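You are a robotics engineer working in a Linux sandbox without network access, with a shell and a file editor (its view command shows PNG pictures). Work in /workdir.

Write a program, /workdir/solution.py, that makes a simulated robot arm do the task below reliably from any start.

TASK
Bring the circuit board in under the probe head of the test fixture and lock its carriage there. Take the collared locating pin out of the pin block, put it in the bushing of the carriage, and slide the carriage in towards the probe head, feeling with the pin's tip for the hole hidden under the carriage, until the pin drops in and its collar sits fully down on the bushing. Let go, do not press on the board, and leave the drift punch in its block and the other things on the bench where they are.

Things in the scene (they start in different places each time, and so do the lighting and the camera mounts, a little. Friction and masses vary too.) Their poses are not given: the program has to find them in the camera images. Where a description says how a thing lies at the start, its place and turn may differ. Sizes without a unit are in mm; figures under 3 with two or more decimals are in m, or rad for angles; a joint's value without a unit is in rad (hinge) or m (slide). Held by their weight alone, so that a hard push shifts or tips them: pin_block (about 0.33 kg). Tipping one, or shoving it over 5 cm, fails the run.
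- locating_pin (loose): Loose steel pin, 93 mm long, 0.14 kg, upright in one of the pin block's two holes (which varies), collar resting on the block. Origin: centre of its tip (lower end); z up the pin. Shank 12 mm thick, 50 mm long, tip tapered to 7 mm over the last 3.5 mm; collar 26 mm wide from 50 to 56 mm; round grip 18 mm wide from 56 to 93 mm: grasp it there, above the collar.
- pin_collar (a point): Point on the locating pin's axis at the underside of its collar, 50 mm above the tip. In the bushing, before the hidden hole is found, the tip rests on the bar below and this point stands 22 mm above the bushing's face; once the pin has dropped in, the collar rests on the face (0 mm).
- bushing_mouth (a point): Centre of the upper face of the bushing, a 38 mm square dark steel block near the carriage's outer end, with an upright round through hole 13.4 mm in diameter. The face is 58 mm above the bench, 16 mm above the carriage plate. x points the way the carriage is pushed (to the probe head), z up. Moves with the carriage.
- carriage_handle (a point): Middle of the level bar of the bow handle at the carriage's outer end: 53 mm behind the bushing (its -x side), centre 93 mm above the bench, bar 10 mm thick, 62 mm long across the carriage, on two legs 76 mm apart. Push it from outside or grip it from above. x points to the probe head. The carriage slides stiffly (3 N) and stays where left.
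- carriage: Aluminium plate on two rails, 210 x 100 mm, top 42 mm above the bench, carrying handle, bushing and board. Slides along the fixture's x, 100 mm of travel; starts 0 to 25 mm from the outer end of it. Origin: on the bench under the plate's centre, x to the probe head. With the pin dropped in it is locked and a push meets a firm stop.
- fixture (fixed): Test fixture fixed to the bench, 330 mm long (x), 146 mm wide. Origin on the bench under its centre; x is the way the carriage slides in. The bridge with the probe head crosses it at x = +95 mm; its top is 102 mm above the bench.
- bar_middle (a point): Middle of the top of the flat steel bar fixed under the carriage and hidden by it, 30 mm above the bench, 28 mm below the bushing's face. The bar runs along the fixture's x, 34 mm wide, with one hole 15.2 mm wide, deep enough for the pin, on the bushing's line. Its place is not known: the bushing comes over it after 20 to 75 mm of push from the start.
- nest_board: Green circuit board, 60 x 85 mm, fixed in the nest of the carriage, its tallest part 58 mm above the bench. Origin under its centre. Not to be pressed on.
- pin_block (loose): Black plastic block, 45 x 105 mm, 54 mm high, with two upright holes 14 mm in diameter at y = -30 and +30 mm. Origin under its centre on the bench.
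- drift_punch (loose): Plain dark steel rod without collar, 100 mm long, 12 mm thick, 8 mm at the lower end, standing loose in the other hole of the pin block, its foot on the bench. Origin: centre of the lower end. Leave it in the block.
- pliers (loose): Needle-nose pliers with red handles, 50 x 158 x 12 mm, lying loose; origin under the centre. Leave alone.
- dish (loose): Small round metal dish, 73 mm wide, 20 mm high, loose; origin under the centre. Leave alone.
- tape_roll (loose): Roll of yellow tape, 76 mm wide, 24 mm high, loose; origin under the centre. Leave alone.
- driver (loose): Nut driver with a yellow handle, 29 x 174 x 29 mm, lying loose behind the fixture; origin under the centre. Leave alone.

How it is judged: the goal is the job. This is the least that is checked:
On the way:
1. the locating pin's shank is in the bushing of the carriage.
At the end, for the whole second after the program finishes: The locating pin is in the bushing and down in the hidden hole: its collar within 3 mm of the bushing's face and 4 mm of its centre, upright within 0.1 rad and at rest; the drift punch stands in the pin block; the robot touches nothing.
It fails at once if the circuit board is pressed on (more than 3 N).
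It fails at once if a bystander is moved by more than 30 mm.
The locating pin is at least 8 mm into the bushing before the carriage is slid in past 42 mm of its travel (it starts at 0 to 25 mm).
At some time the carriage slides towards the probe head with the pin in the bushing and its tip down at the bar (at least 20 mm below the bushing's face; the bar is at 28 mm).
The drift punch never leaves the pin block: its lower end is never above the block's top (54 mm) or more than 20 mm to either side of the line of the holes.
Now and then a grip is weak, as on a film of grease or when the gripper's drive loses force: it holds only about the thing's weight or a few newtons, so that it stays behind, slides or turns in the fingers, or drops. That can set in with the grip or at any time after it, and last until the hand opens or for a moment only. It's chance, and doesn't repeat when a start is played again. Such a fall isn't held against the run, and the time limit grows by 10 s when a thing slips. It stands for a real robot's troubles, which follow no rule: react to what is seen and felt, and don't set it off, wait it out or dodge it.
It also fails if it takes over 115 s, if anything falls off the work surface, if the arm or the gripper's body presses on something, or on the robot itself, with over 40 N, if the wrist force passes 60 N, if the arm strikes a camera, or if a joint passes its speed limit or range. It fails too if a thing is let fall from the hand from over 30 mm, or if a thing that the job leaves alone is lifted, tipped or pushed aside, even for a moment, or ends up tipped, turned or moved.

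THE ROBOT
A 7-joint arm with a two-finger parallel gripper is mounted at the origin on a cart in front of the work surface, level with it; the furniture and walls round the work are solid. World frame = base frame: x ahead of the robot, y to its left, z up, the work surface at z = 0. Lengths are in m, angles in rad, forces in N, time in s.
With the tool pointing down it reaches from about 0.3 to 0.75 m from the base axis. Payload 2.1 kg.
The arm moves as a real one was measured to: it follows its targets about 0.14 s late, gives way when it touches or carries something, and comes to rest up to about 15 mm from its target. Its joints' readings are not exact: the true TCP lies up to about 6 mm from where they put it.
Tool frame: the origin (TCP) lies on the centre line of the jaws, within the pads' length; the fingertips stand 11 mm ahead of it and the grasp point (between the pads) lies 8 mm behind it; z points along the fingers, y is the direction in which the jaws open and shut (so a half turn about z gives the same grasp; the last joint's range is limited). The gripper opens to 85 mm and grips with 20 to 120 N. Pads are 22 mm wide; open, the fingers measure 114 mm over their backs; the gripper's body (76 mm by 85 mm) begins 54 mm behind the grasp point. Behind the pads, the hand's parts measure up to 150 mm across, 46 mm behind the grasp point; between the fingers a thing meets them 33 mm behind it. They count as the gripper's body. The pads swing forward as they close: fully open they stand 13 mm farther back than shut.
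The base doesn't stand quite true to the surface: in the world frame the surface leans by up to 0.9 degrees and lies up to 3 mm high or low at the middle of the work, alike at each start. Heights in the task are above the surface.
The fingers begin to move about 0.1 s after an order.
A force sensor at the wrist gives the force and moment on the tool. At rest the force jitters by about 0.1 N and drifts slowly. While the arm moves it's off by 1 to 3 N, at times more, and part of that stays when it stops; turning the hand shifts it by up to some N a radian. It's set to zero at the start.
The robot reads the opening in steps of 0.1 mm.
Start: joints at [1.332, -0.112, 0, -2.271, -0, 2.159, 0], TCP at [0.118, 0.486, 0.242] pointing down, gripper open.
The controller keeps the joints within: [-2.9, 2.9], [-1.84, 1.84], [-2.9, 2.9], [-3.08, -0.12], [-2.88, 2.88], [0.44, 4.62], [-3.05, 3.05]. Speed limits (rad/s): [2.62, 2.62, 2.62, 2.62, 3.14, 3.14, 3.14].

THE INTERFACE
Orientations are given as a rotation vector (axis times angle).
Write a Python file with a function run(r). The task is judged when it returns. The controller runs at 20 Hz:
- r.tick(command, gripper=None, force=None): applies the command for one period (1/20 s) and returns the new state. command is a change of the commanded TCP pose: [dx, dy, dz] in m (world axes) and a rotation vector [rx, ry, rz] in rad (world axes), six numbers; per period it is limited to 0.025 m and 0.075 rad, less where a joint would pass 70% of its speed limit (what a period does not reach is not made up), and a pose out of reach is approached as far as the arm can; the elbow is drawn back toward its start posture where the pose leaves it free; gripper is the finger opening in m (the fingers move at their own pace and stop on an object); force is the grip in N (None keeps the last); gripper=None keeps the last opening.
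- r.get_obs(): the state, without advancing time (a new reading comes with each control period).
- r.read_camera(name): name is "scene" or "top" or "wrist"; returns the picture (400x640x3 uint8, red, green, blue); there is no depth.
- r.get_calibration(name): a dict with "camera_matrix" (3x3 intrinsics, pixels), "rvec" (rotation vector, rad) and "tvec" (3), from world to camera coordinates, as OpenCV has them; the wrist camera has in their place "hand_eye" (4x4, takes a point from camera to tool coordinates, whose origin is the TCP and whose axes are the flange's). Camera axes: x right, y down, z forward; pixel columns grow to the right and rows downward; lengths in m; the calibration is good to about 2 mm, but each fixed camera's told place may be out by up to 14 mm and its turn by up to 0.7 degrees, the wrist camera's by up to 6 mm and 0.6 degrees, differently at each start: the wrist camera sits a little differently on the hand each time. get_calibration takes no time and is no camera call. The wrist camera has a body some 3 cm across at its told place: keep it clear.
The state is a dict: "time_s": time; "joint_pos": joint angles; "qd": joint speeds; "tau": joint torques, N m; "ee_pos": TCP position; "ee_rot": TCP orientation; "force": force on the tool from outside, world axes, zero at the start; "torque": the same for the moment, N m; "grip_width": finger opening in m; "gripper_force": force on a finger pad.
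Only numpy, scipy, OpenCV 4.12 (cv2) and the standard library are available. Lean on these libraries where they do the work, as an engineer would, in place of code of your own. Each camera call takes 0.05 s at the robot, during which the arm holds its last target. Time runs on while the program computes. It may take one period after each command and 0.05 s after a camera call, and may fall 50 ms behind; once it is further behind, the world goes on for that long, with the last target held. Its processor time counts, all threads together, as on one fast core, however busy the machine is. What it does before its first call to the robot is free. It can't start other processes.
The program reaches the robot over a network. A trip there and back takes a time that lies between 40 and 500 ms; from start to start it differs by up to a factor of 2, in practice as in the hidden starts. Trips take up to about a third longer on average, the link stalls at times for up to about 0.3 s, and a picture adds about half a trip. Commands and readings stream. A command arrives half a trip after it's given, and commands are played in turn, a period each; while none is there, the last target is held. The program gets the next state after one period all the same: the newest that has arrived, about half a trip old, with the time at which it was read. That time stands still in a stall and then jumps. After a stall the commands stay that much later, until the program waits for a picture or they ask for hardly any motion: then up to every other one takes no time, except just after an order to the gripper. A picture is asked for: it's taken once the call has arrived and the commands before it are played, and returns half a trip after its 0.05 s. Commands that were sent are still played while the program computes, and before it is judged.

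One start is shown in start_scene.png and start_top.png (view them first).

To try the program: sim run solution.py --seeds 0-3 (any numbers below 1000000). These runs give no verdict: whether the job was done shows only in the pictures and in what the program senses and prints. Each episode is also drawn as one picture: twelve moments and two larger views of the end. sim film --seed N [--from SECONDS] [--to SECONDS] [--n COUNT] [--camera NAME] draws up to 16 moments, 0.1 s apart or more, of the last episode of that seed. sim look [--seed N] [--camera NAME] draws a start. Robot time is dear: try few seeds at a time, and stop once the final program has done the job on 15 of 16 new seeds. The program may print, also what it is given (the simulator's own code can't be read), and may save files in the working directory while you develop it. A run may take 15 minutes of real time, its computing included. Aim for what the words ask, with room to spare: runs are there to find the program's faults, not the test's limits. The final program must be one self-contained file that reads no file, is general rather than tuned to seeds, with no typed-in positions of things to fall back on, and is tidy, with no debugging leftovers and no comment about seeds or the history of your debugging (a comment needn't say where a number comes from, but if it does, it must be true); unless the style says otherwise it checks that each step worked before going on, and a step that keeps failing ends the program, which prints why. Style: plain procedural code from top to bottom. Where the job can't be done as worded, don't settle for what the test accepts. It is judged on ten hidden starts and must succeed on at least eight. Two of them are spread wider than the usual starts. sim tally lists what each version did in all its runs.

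View /workdir/start_scene.png

View /workdir/start_top.png

```bash
cd /workdir; ls -la; sim --help; sim run --help; sim look --help; sim film --help; nproc; python3 -V
```

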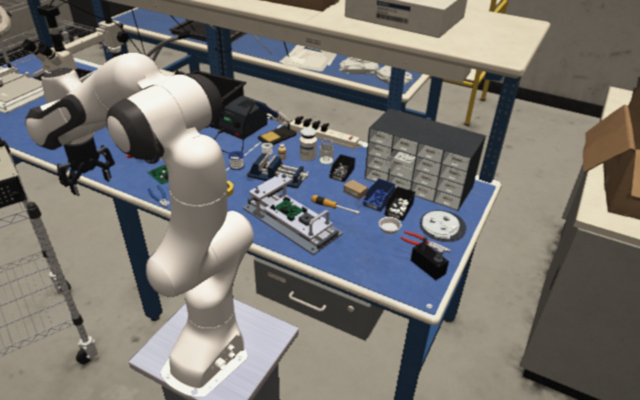

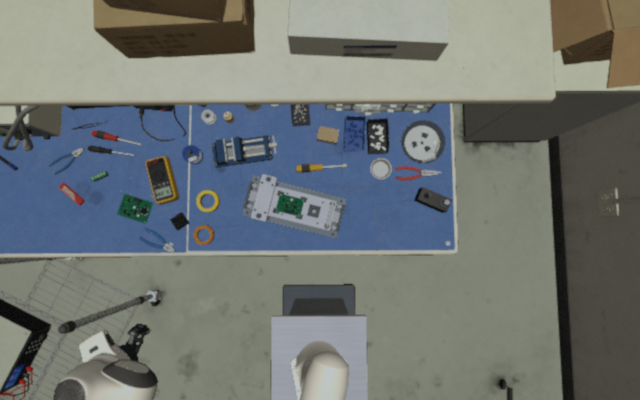

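```text
total 652
drwxr-xr-x  3 agent agent   4096 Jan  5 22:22 .
drwxr-xr-x 23 root  root    4096 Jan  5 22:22 ..
drwxr-xr-x  2 agent agent   4096 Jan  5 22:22 pics
-rw-r--r--  1 agent agent 351271 Jan  1  1970 start_scene.png
-rw-r--r--  1 agent agent 300111 Jan  1  1970 start_top.png
usage: sim [-h] {run,look,film,tally} ...

positional arguments:
  {run,look,film,tally}

options:
  -h, --help            show this help message and exit
usage: sim run [-h] [--seeds SEEDS] [--film] program

positional arguments:
  program

options:
  -h, --help     show this help message and exit
  --seeds SEEDS
  --film
usage: sim look [-h] [--seed SEED] [--camera CAMERA]

options:
  -h, --help       show this help message and exit
  --seed SEED
  --camera CAMERA
usage: sim film [-h] [--seed SEED] [--from START] [--to STOP] [--n N]
                [--camera CAMERA]

options:
  -h, --help       show this help message and exit
  --seed SEED
  --from START
  --to STOP
  --n N
  --camera CAMERA
4
Python 3.13.15
```

```bash
cd /workdir; for s in 1 2 3 4 5 6 7 8; do sim look --seed $s --camera top; done; sim look --seed 1 --camera wrist; ls pics; sim tally; python3 -c "import matplotlib; print('mpl')"; pip list 2>/dev/null
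```

```text
picture: /workdir/pics/look_1.png
picture: /workdir/pics/look_2.png
picture: /workdir/pics/look_3.png
picture: /workdir/pics/look_4.png
picture: /workdir/pics/look_5.png
picture: /workdir/pics/look_6.png
picture: /workdir/pics/look_7.png
picture: /workdir/pics/look_8.png
picture: /workdir/pics/look_9.png
look_1.png
look_2.png
look_3.png
look_4.png
look_5.png
look_6.png
look_7.png
look_8.png
look_9.png
no runs yet
Traceback (most recent call last):
  File "<string>", line 1, in <module>
    import matplotlib; print('mpl')
    ^^^^^^^^^^^^^^^^^
ModuleNotFoundError: No module named 'matplotlib'
```

```bash
cd /workdir; python3 -c "
import cv2,numpy as np
ims=[cv2.imread(f'pics/look_{i}.png') for i in range(1,10)]
print([i.shape for i in ims])
c=[cv2.resize(i[80:280,140:500],None,fx=2.4,fy=2.4,interpolation=cv2.INTER_CUBIC) for i in ims[:8]]
cv2.imwrite('m.png',np.vstack([np.hstack(c[i:i+2]) for i in range(0,8,2)]))"
```

View /workdir/m.png

View /workdir/pics/look_9.png

```text
[(400, 640, 3), (400, 640, 3), (400, 640, 3), (400, 640, 3), (400, 640, 3), (400, 640, 3), (400, 640, 3), (400, 640, 3), (400, 640, 3)]
```

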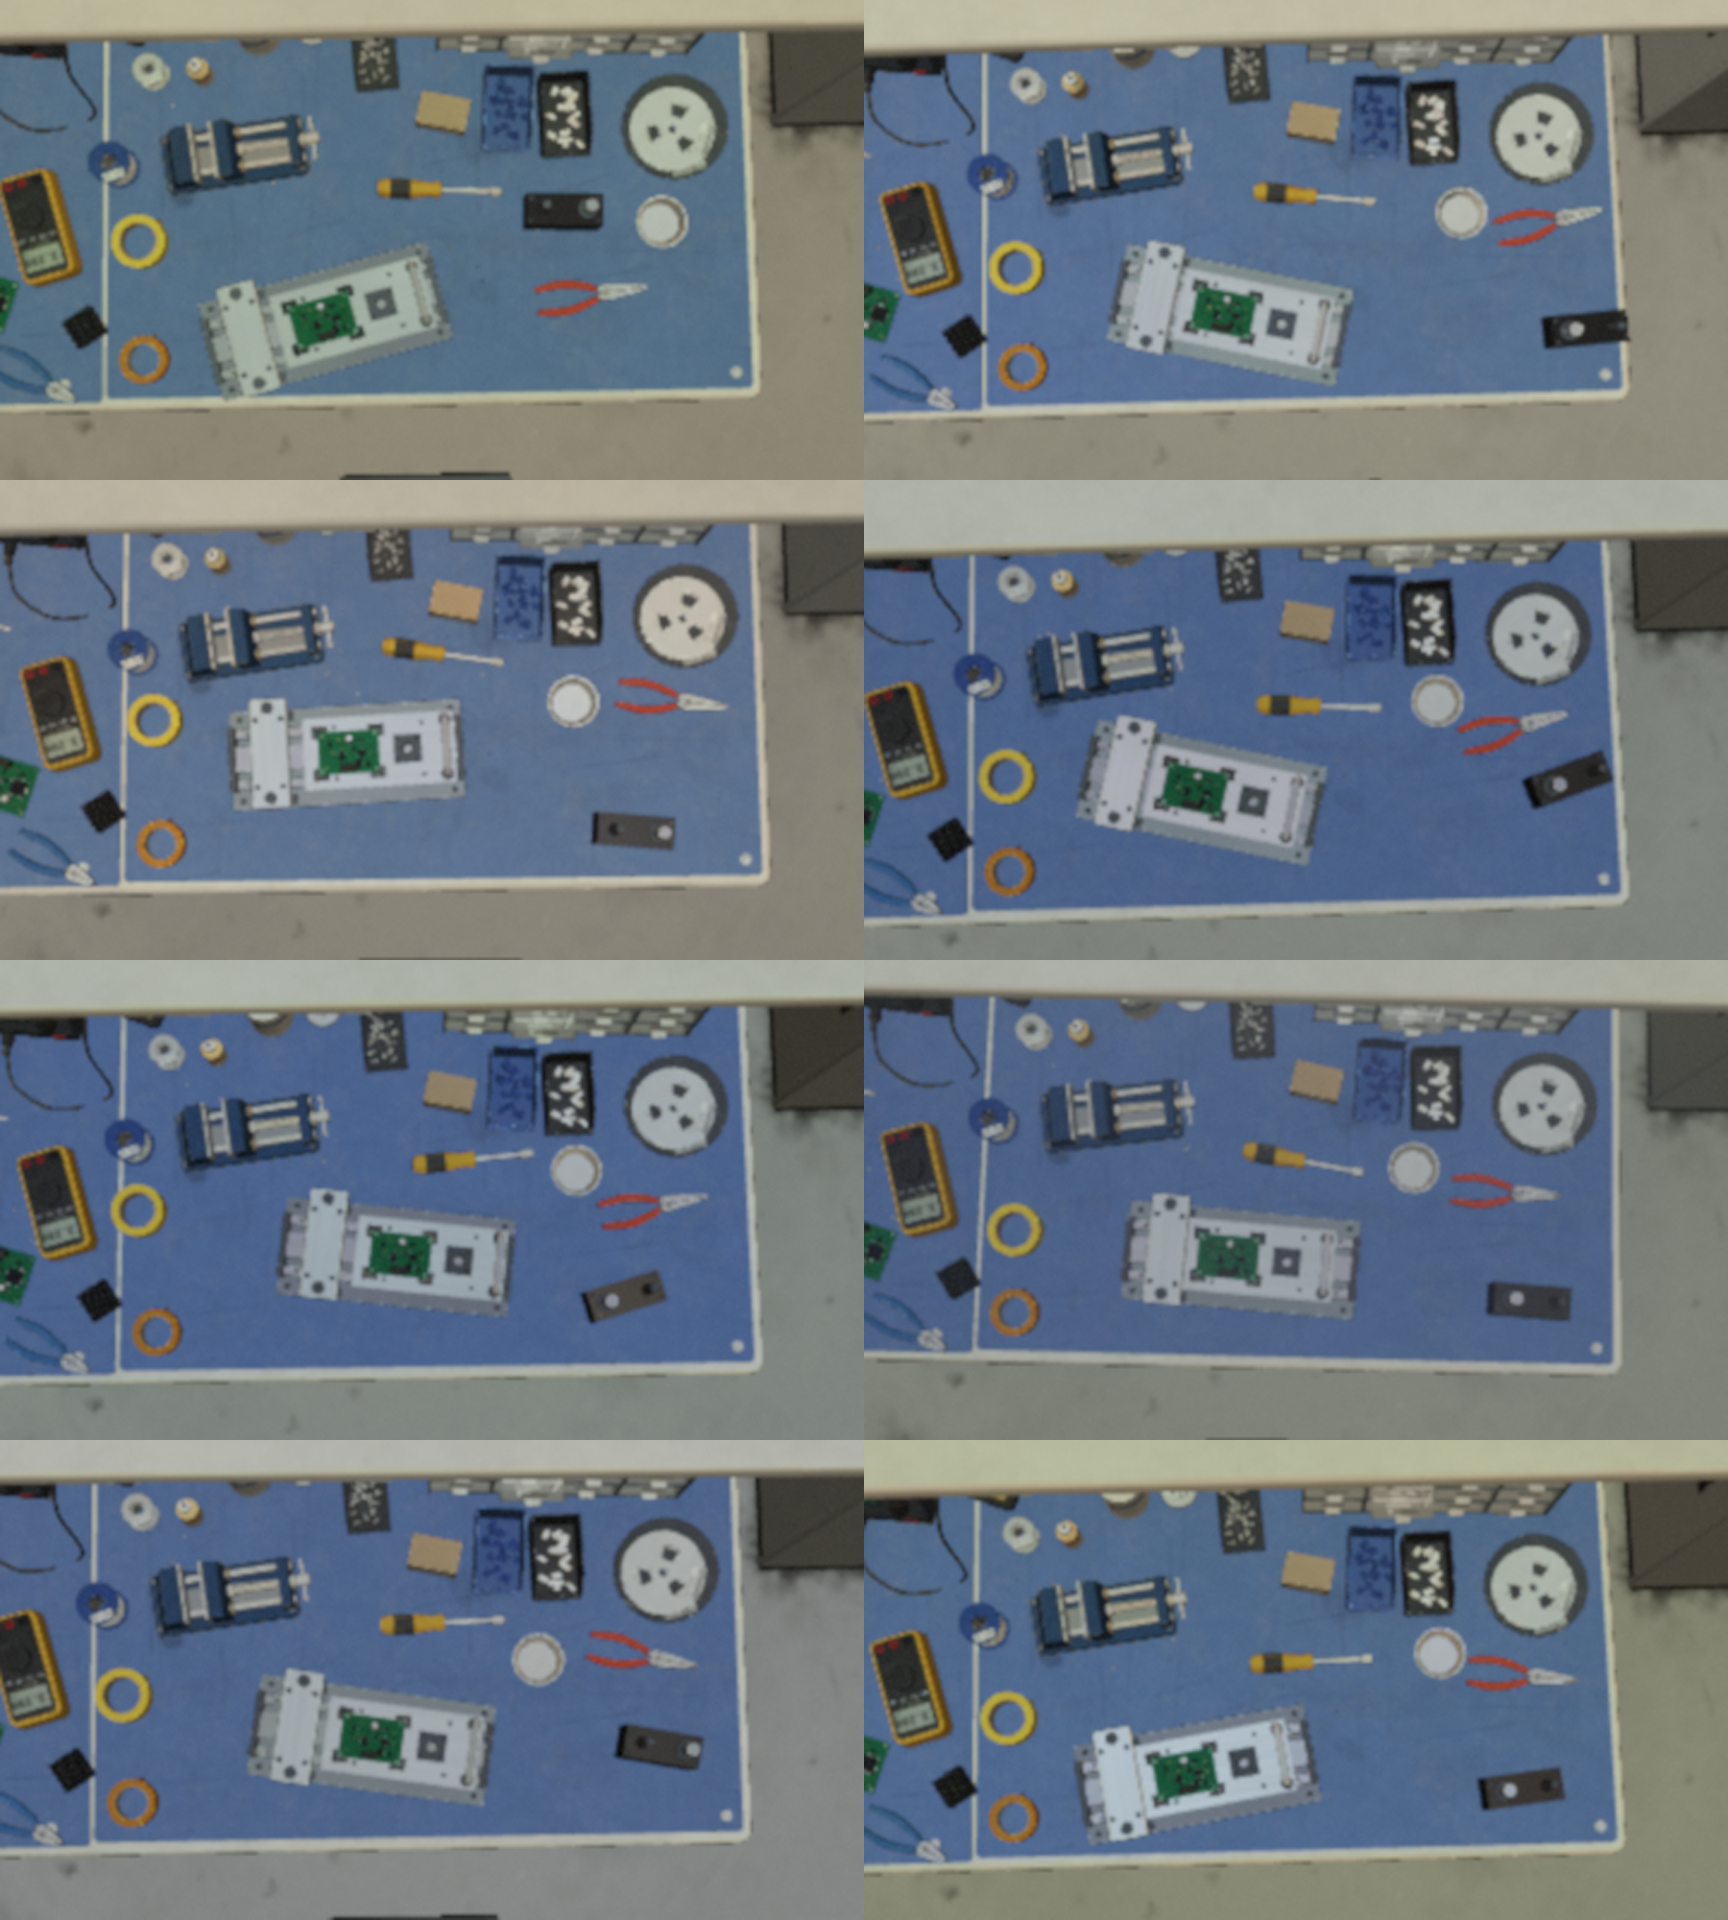

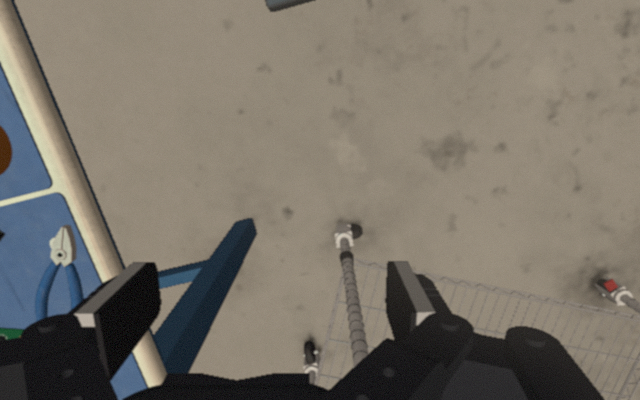

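```bash
cd /workdir; mkdir -p d; cat > probe.py <<'E'
import numpy as np, cv2, pickle, time
def run(r):
    np.set_printoptions(precision=4,suppress=True)
    o=r.get_obs(); print(o)
    c={n:r.get_calibration(n) for n in ('scene','top','wrist')}
    print(c)
    im={}
    for n in c:
        im[n]=r.read_camera(n); print(r.get_obs()['time_s'])
    pickle.dump((o,c,im),open(f'd/probe_{time.time_ns()}.pkl','wb'))
E
sim run probe.py --seeds 0-2; ls d
```

```text
seed 0: ran (2.93 s)
  peaks (forces smoothed over 0.04 s; joint_speed as a share of its limit): {'wrist_N': 0.02, 'joint_speed': 0.0}
  printed:
    {'time_s': 0.0, 'joint_pos': array([ 1.332 , -0.1119,  0.    , -2.2717, -0.    ,  2.159 ,  0.    ]), 'qd': array([-0.0038, -0.002 , -0.0033, -0.0003,  0.0018,  0.0057,  0.0005]), 'tau': array([ -0.2638, -26.9313,  -0.3785,  22.9871,   0.6559,   2.4443,
            -0.0668]), 'ee_pos': array([0.1182, 0.4854, 0.242 ]), 'ee_rot': array([ 2.4698,  1.9407, -0.001 ]), 'force': array([0., 0., 0.]), 'torque': array([-0.0036, -0.0023, -0.0054]), 'gripper_force': 0.0, 'grip_width': 0.08541}
    {'scene': {'camera_matrix': array([[533.8961,   0.    , 321.1325],
           [  0.    , 533.8961, 206.7213],
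           [  0.    ,   0.    ,   1.    ]]), 'rvec': array([ 1.9384, -1.2243,  0.5462]), 'tvec': array([-0.2537,  0.3559,  1.3824])}, 'top': {'camera_matrix': array([[411.4861,   0.    , 319.9933],
           [  0.    , 411.4861, 196.0377],
           [  0.    ,   0.    ,   1.    ]]), 'rvec': array([ 2.1739, -2.1809,  0.0844]), 'tvec': array([0.0104, 0.5608, 1.3563])}, 'wrist': {'camera_matrix': array([[375.5719,   0.    , 319.2867],
           [  0.    , 375.5719, 197.4966],
           [  0.    ,   0.    ,   1.    ]]), 'hand_eye': array([[-0.0002,  0.9658,  0.2594, -0.0658],
           [-1.    , -0.0002,  0.0001, -0.0139],
           [ 0.0001, -0.2594,  0.9658, -0.1307],
           [ 0.    ,  0.    ,  0.    ,  1.    ]])}}
    0.3583
    0.8833
    1.4417
seed 1: ran (2.93 s)
  peaks (forces smoothed over 0.04 s; joint_speed as a share of its limit): {'wrist_N': 0.02, 'joint_speed': 0.0}
  printed:
    {'time_s': 0.0, 'joint_pos': array([ 1.332 , -0.1119,  0.    , -2.2717,  0.    ,  2.159 , -0.    ]), 'qd': array([-0.0032, -0.0005,  0.004 ,  0.003 ,  0.0023,  0.0028,  0.0016]), 'tau': array([ -0.2631, -26.9258,  -0.3758,  22.9938,   0.6608,   2.4464,
            -0.0669]), 'ee_pos': array([0.1182, 0.4854, 0.242 ]), 'ee_rot': array([ 2.4698,  1.9407, -0.001 ]), 'force': array([0., 0., 0.]), 'torque': array([ 0.0053, -0.0122,  0.0036]), 'gripper_force': 0.0, 'grip_width': 0.08541}
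    {'scene': {'camera_matrix': array([[533.8961,   0.    , 321.1325],
           [  0.    , 533.8961, 206.7213],
           [  0.    ,   0.    ,   1.    ]]), 'rvec': array([ 1.954 , -1.1876,  0.5675]), 'tvec': array([-0.2551,  0.3732,  1.3546])}, 'top': {'camera_matrix': array([[411.4861,   0.    , 319.9933],
           [  0.    , 411.4861, 196.0377],
           [  0.    ,   0.    ,   1.    ]]), 'rvec': array([ 2.1684, -2.2104,  0.0581]), 'tvec': array([0.011 , 0.5173, 1.3592])}, 'wrist': {'camera_matrix': array([[375.5719,   0.    , 319.2867],
           [  0.    , 375.5719, 197.4966],
           [  0.    ,   0.    ,   1.    ]]), 'hand_eye': array([[-0.0002,  0.9658,  0.2594, -0.0658],
           [-1.    , -0.0002,  0.0001, -0.0139],
           [ 0.0001, -0.2594,  0.9658, -0.1307],
           [ 0.    ,  0.    ,  0.    ,  1.    ]])}}
    0.375
    0.8917
    1.4667
seed 2: ran (3.07 s)
  peaks (forces smoothed over 0.04 s; joint_speed as a share of its limit): {'wrist_N': 0.03, 'joint_speed': 0.0}
  printed:
    {'time_s': 0.0, 'joint_pos': array([ 1.332 , -0.1119,  0.    , -2.2717, -0.    ,  2.159 ,  0.    ]), 'qd': array([ 0.0024,  0.001 ,  0.0021, -0.0031,  0.0018,  0.0009,  0.0004]), 'tau': array([ -0.2639, -26.9309,  -0.3841,  22.9871,   0.6574,   2.4446,
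            -0.0728]), 'ee_pos': array([0.1182, 0.4854, 0.242 ]), 'ee_rot': array([ 2.4698,  1.9407, -0.001 ]), 'force': array([0., 0., 0.]), 'torque': array([ 0.0013,  0.007 , -0.0038]), 'gripper_force': 0.0, 'grip_width': 0.08541}
    {'scene': {'camera_matrix': array([[533.8961,   0.    , 321.1325],
           [  0.    , 533.8961, 206.7213],
           [  0.    ,   0.    ,   1.    ]]), 'rvec': array([ 1.9609, -1.1887,  0.5665]), 'tvec': array([-0.2572,  0.3502,  1.3843])}, 'top': {'camera_matrix': array([[411.4861,   0.    , 319.9933],
           [  0.    , 411.4861, 196.0377],
           [  0.    ,   0.    ,   1.    ]]), 'rvec': array([ 2.1392, -2.2071,  0.0772]), 'tvec': array([0.0154, 0.5476, 1.3842])}, 'wrist': {'camera_matrix': array([[375.5719,   0.    , 319.2867],
           [  0.    , 375.5719, 197.4966],
           [  0.    ,   0.    ,   1.    ]]), 'hand_eye': array([[-0.0002,  0.9658,  0.2594, -0.0658],
           [-1.    , -0.0002,  0.0001, -0.0139],
           [ 0.0001, -0.2594,  0.9658, -0.1307],
           [ 0.    ,  0.    ,  0.    ,  1.    ]])}}
    0.4083
    1.0
    1.5583
3 run
probe_1799188084922852740.pkl
probe_1799188085029759100.pkl
probe_1799188085808886741.pkl
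```

```bash
cd /workdir; cat > t1.py <<'E'
import numpy as np, cv2, pickle, glob
np.set_printoptions(precision=3,suppress=True)
out=[]
for f in sorted(glob.glob('d/probe*')):
    o,c,im=pickle.load(open(f,'rb'))
    for n in ('scene','top'):
        R=cv2.Rodrigues(c[n]['rvec'])[0]; print(n,-R.T@c[n]['tvec'])
    k=c['top'];R=cv2.Rodrigues(k['rvec'])[0]
    A=np.array([[0,-.001,.85],[-.001,0,.5],[0,0,.05]])
    H=k['camera_matrix']@(R@A+np.outer(k['tvec'],[0,0,1]))
    out.append(cv2.warpPerspective(im['top'],H,(1100,550),flags=cv2.WARP_INVERSE_MAP|cv2.INTER_CUBIC)[...,::-1])
    if abs(c['top']['tvec'][1]-.5608)<1e-3:
        P=[c[n]['camera_matrix']@np.c_[cv2.Rodrigues(c[n]['rvec'])[0],c[n]['tvec']] for n in('scene','top')]
        for a,b in [((524,72),(555,99)),((438,320),(456,252))]:
            X=cv2.triangulatePoints(P[0],P[1],np.array(a,float),np.array(b,float));print(X[:3,0]/X[3])
        cv2.imwrite('m2.png',cv2.resize(im['scene'][...,::-1],None,fx=2.5,fy=2.5,interpolation=cv2.INTER_CUBIC))
cv2.imwrite('m.png',np.vstack(out))
E
python3 t1.py
```

View /workdir/m.png

View /workdir/m2.png

```text
scene [-0.623 -0.637  1.116]
top [ 0.438 -0.005  1.387]
scene [-0.65  -0.652  1.122]
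top [ 0.431 -0.017  1.425]
scene [-0.642 -0.658  1.121]
top [0.448 0.003 1.398]
[ 0.735 -0.517  0.522]
[ 0.367 -0.468 -0.069]
```

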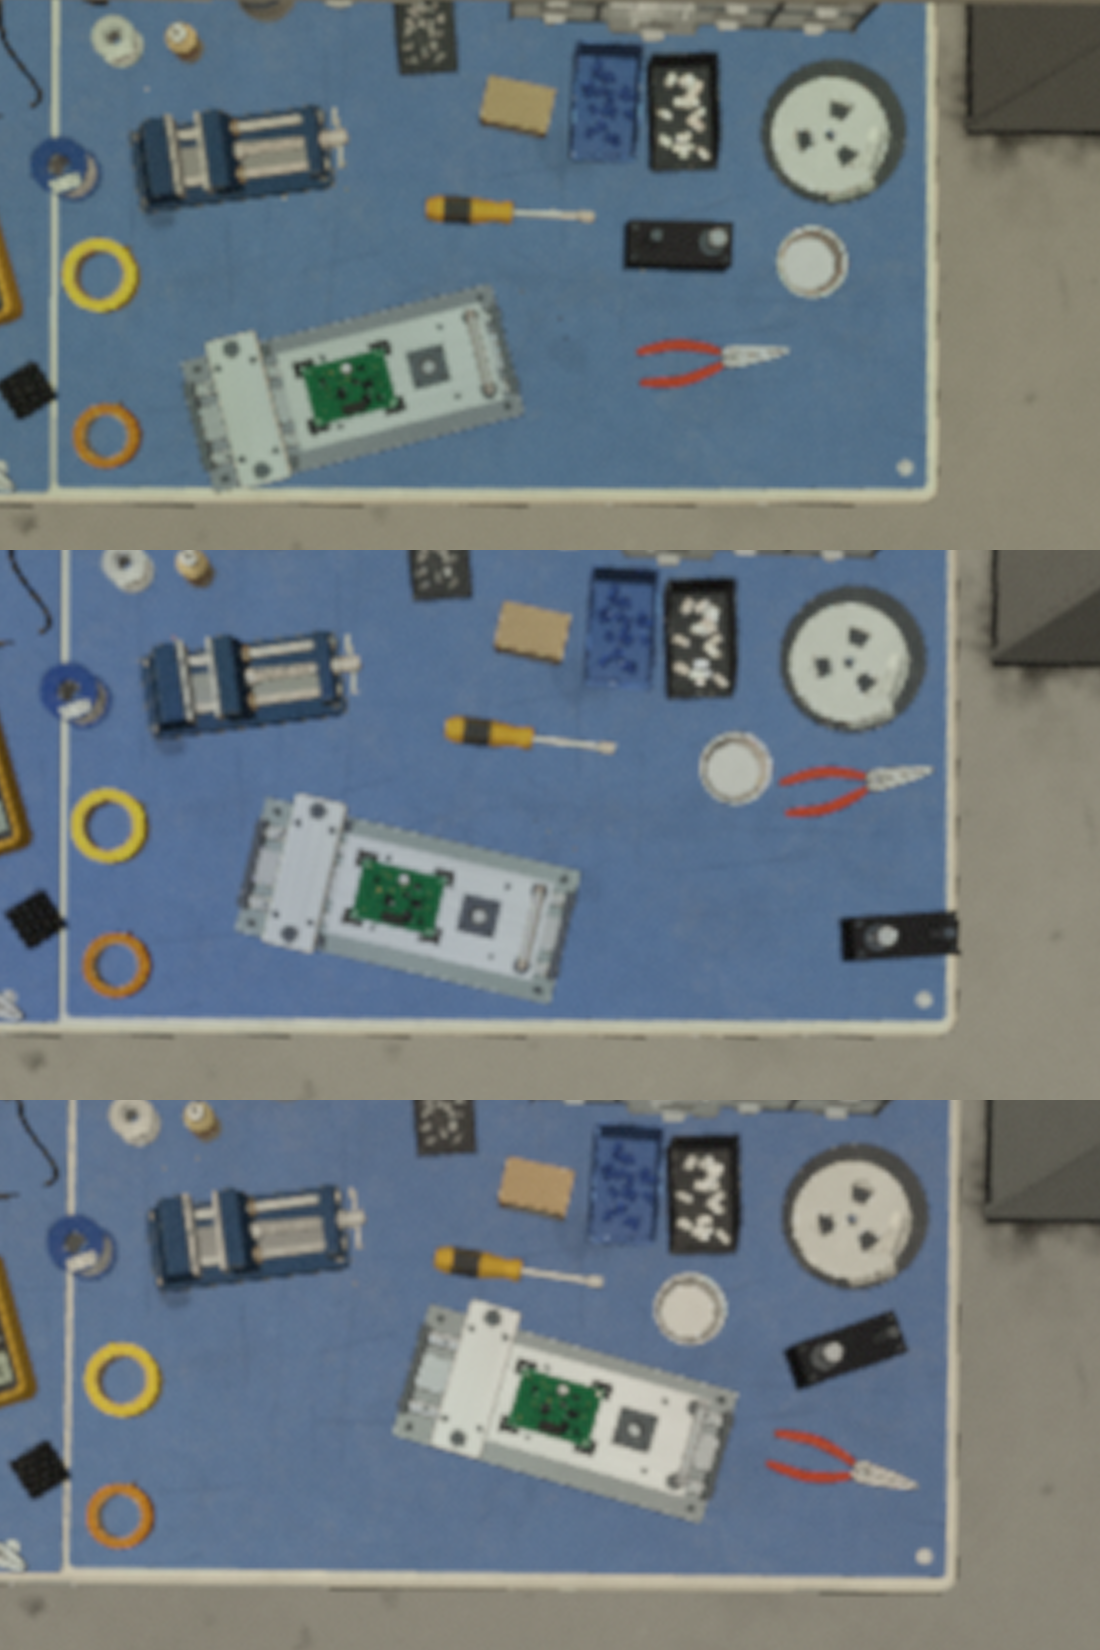

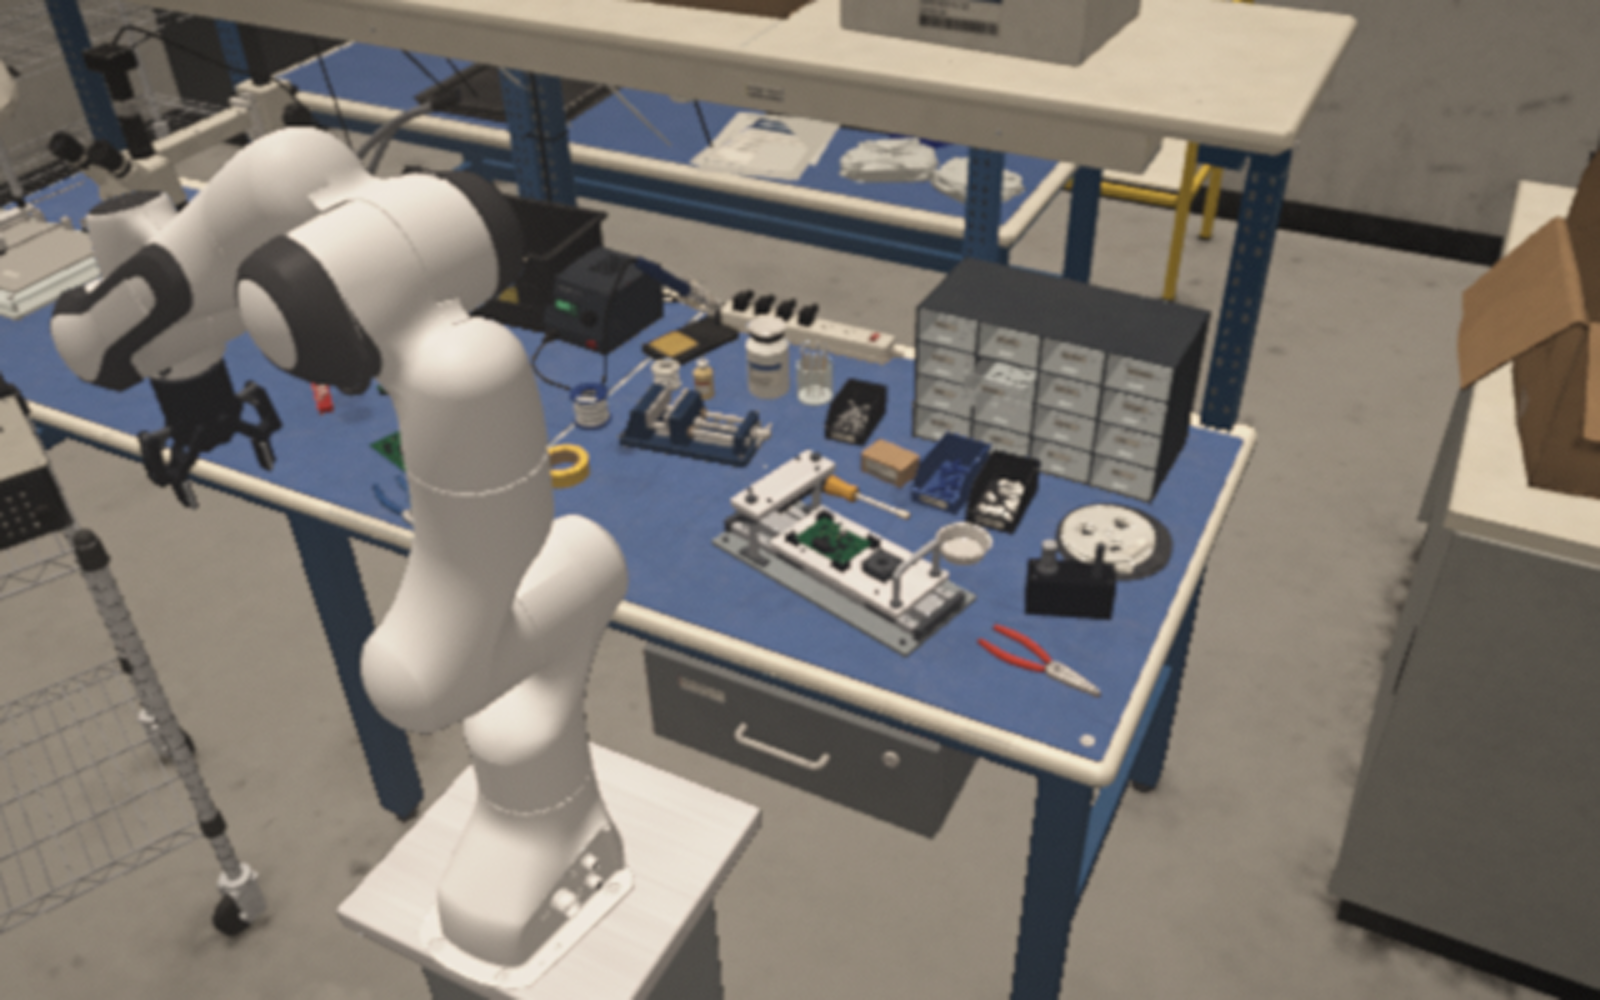

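```bash
cd /workdir; cat > coarse.py <<'E'
import numpy as np, cv2
from scipy.spatial.transform import Rotation as Rot

def heading(yaw):
    return np.array([np.cos(yaw), np.sin(yaw), 0.0])

def plan_view(view, centre, yaw, size, step):
    img,K,R,eye=view
    w,h=(int(round(s/step))|1 for s in size)
    u,v=heading(yaw)*step,heading(yaw-np.pi/2)*step
    A=np.c_[u,v,centre-u*(w//2)-v*(h//2)]
    H=K@R.T@(A-np.outer(eye,[0,0,1]))
    return cv2.warpPerspective(img,H,(w,h),flags=cv2.WARP_INVERSE_MAP|cv2.INTER_LINEAR),A

def blobs(mask,A):
    step=np.linalg.norm(A[:,0])
    for c in cv2.findContours(mask.astype(np.uint8),cv2.RETR_LIST,cv2.CHAIN_APPROX_NONE)[0]:
        (u,v),(a,b),ang=cv2.minAreaRect(c)
        if a<b: a,b,ang=b,a,ang+90
        if b>2:
            d=A@[np.cos(np.radians(ang)),np.sin(np.radians(ang)),0]
            yield A@[u,v,1],np.arctan2(d[1],d[0]),a*step,b*step,cv2.contourArea(c)/(a*b)

def coarse(view):
    im,A=plan_view(view,np.array([.5,0,.05]),-np.pi/2,(1.4,.56),.002)
    f=cv2.GaussianBlur(im,(0,0),1).astype(float)+1
    r,g,b=f.transpose(2,0,1)
    mat=np.median(b[(b>1.3*r)&(b>g)])
    green=cv2.morphologyEx(((g>1.25*r)&(g>1.1*b)).astype(np.uint8),cv2.MORPH_CLOSE,np.ones((7,7)))
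    best=(0,)
    for c,yaw,a,w,fill in blobs(green,A):
        if a>.06 and w>.04:
            for y in np.radians(np.arange(0,360,2)):
                p,_=plan_view(view,c-.04*heading(y),y,(.16,.09),.002)
                T=np.ones(p.shape[:2],np.float32);T[8:38,39:]=.3;T[13:32,12:31]=.5
                s=cv2.matchTemplate(p[...,0].astype(np.float32),T,cv2.TM_CCOEFF_NORMED)[0,0]
                if s>best[0]: best=(s,c-.077*heading(y),y)
    dark=cv2.morphologyEx((f.max(2)<.68*mat).astype(np.uint8),cv2.MORPH_OPEN,np.ones((2,2)))
    bl=sorted([(abs(a-.11)+2*abs(w-.047),c,yaw,a,w,fill) for c,yaw,a,w,fill in blobs(dark,A)],key=lambda x:x[0])
    return best,bl[:2]
def fixed_view(img,c):
    R=Rot.from_rotvec(c['rvec']).as_matrix().T
    return img,c['camera_matrix'],R,-R@c['tvec']
E
cat > t2.py <<'E'
from coarse import *
import pickle,glob
np.set_printoptions(precision=3,suppress=True,legacy='1.25')
for f in sorted(glob.glob('d/probe*')):
    o,c,im=pickle.load(open(f,'rb'))
for f in ['start_top.png']+[f'pics/look_{i}.png' for i in range(1,9)]:
    a,b=coarse(fixed_view(cv2.imread(f)[...,::-1].copy(),c['top']));print(np.hstack(a),np.hstack(b[0]),np.hstack(b[1]))
E
python3 t2.py
cat coarse.py > ex1.py; cat >> ex1.py <<'E'
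import pickle
LOG=[];PICS=[];S={}
def down(yaw): return Rot.from_euler('xz',[np.pi,yaw])
def tick(r,d=np.zeros(3),w=np.zeros(3),g=None,f=None):
    o=r.tick(np.r_[d,w],g,f); S['p']=S['p']+d;S['R']=Rot.from_rotvec(w)*S['R']
    LOG.append(dict(o,cp=S['p'].copy(),cr=S['R'].as_rotvec()));return o
def move(r,p,R,v=.25):
    d=p-S['p'];w=(R*S['R'].inv()).as_rotvec()
    n=int(max(np.linalg.norm(d)/v,np.linalg.norm(w)/.7,.6)*20)
    s=np.diff((1-np.cos(np.linspace(0,np.pi,n+1)))/2)
    for k in s: tick(r,d*k,w*k)
def wait(r,n):
    for _ in range(n): o=tick(r)
    return o
def settle(r,p,R,n=3):
    for i in range(n+1):
        o=wait(r,16);e=p-o['ee_pos'];w=(R*Rot.from_rotvec(o['ee_rot']).inv()).as_rotvec()
        print(round(o['time_s'],2),'err',e*1e3,np.degrees(w),'F',o['force'])
        if i<n:
            for _ in range(4): tick(r,e/4,w/4)
def snap(r):
    im=r.read_camera('wrist');PICS.append((im,r.get_obs()))
def run(r):
    np.set_printoptions(precision=2,suppress=True)
    o=r.get_obs();S['p']=o['ee_pos'].copy();S['R']=Rot.from_rotvec(o['ee_rot'])
    cal={n:r.get_calibration(n) for n in('top','wrist','scene')}
    top=r.read_camera('top')
    (s,bush,fy),bl=coarse(fixed_view(top,cal['top']));_,blk,by=bl[0][:3]
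    by=by%np.pi-np.pi
    print(bush*1e3,fy,blk*1e3,by)
    move(r,np.array([.42,.25,.24]),down(0))
    R=down(fy-np.pi)
    for z in (.2,.14):
        p=np.r_[bush[:2],z];move(r,p if z==.2 else S['p']+[0,0,-.06],R);settle(r,p,R,2);snap(r)
    move(r,S['p']+[0,0,.05],R)
    R=down(by)
    for z in (.19,.13):
        p=np.r_[blk[:2],z];move(r,p if z==.19 else S['p']+[0,0,-.06],R);settle(r,p,R,2);snap(r)
    for ax in (0,1,2):
        for sg in (1,-1):
            for _ in range(30): tick(r,np.eye(3)[ax]*sg*.0004)
    wait(r,12)
    tick(r,g=.018);wait(r,25);snap(r)
    pickle.dump((cal,top,LOG,PICS),open('d/ex1.pkl','wb'))
E
sim run ex1.py --seeds 0
```

```text
[0.911 0.512 0.034 0.05  1.326] [ 0.015  0.543 -0.362  0.05  -1.983  0.113  0.053  0.858] [ 0.022  0.719 -0.288  0.05  -2.787  0.122  0.042  0.134]
[0.892 0.525 0.085 0.05  1.85 ] [ 0.008  0.649 -0.172  0.05   1.571  0.108  0.05   0.974] [ 0.03   0.269 -0.035  0.05  -1.571  0.106  0.034  0.666]
[0.906 0.498 0.034 0.05  1.361] [ 0.013  0.488 -0.386  0.05   1.658  0.118  0.045  0.91 ] [ 0.032  0.727 -0.287  0.05  -2.569  0.113  0.032  0.129]
[0.902 0.575 0.048 0.05  1.641] [ 0.011  0.459 -0.264  0.05  -1.652  0.111  0.042  0.842] [ 0.032  0.643  0.533  0.05  -2.858  0.097  0.056  0.875]
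[0.899 0.503 0.074 0.05  1.361] [ 0.011  0.527 -0.362  0.05   1.922  0.118  0.045  0.926] [ 0.019  0.716 -0.282  0.05  -2.872  0.128  0.047  0.137]
[ 0.913  0.53  -0.023  0.05   1.466] [ 0.01   0.478 -0.252  0.05   1.869  0.11   0.042  0.92 ] [ 0.031  0.629  0.537  0.05  -2.85   0.102  0.058  0.888]
[0.908 0.528 0.027 0.05  1.466] [ 0.008  0.471 -0.308  0.05  -1.658  0.112  0.044  0.929] [ 0.031  0.662  0.54   0.05  -2.897  0.1    0.058  0.899]
[0.904 0.522 0.017 0.05  1.431] [ 0.007  0.518 -0.301  0.05  -1.745  0.114  0.048  0.866] [ 0.032  0.649  0.579  0.05  -2.839  0.104  0.06   0.908]
[0.906 0.498 0.086 0.05  1.745] [ 0.011  0.461 -0.298  0.05   1.703  0.114  0.043  0.933] [ 0.025  0.721 -0.278  0.05  -2.741  0.119  0.039  0.14 ]
seed 0: ran (34.18 s, 0.14 s of it while the program computed)
  peaks (forces smoothed over 0.04 s; joint_speed as a share of its limit): {'wrist_N': 1.96, 'joint_speed': 0.49}
  printed:
    [ 522.25 -128.9    50.  ] 1.2915436464758039 [ 597.78 -346.93   50.  ] -1.2341214991578966
    5.79 err [6.63 0.57 1.91] [ 0.65 -0.55 -1.36] F [-1.59 -8.67  0.24]
    6.82 err [ 0.45  0.27 -0.46] [0.09 0.03 0.01] F [-1.87 -8.35 -0.23]
    7.83 err [-0.07 -0.25  0.18] [-0.07  0.02  0.06] F [-1.76 -8.24 -0.16]
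    9.79 err [-4.97 -1.    3.96] [ 0.23 -1.   -0.31] F [-1.98 -8.51  0.07]
    10.8 err [-6.41  2.46  1.6 ] [ 0.17 -0.24  0.1 ] F [-2.03 -8.56  0.1 ]
    11.8 err [ 0.16 -0.52 -0.34] [-0.01 -0.    0.04] F [-1.63 -8.42  0.07]
    14.72 err [1.18 0.33 6.38] [ 1.03 -0.18  0.48] F [ 0.7  -8.38  0.21]
    15.72 err [ 0.54  1.12 -1.37] [ 0.4  -0.22 -0.03] F [ 1.12 -8.23  0.01]
    16.73 err [-0.1  -0.09 -1.24] [ 0.05 -0.04 -0.07] F [ 0.74 -7.95 -0.24]
    18.69 err [-0.5  -1.62  0.79] [-0.37 -0.61 -0.17] F [ 0.74 -8.2   0.06]
    19.65 err [-3.67 -0.03 -0.35] [ 0.01  0.05 -0.19] F [ 0.81 -8.11 -0.01]
    20.71 err [-2.46  0.44  1.26] [-0.01  0.01 -0.11] F [ 1.05 -8.07 -0.12]
seed 0 drawn, picture: /workdir/pics/film_4_0.png
1 run
```

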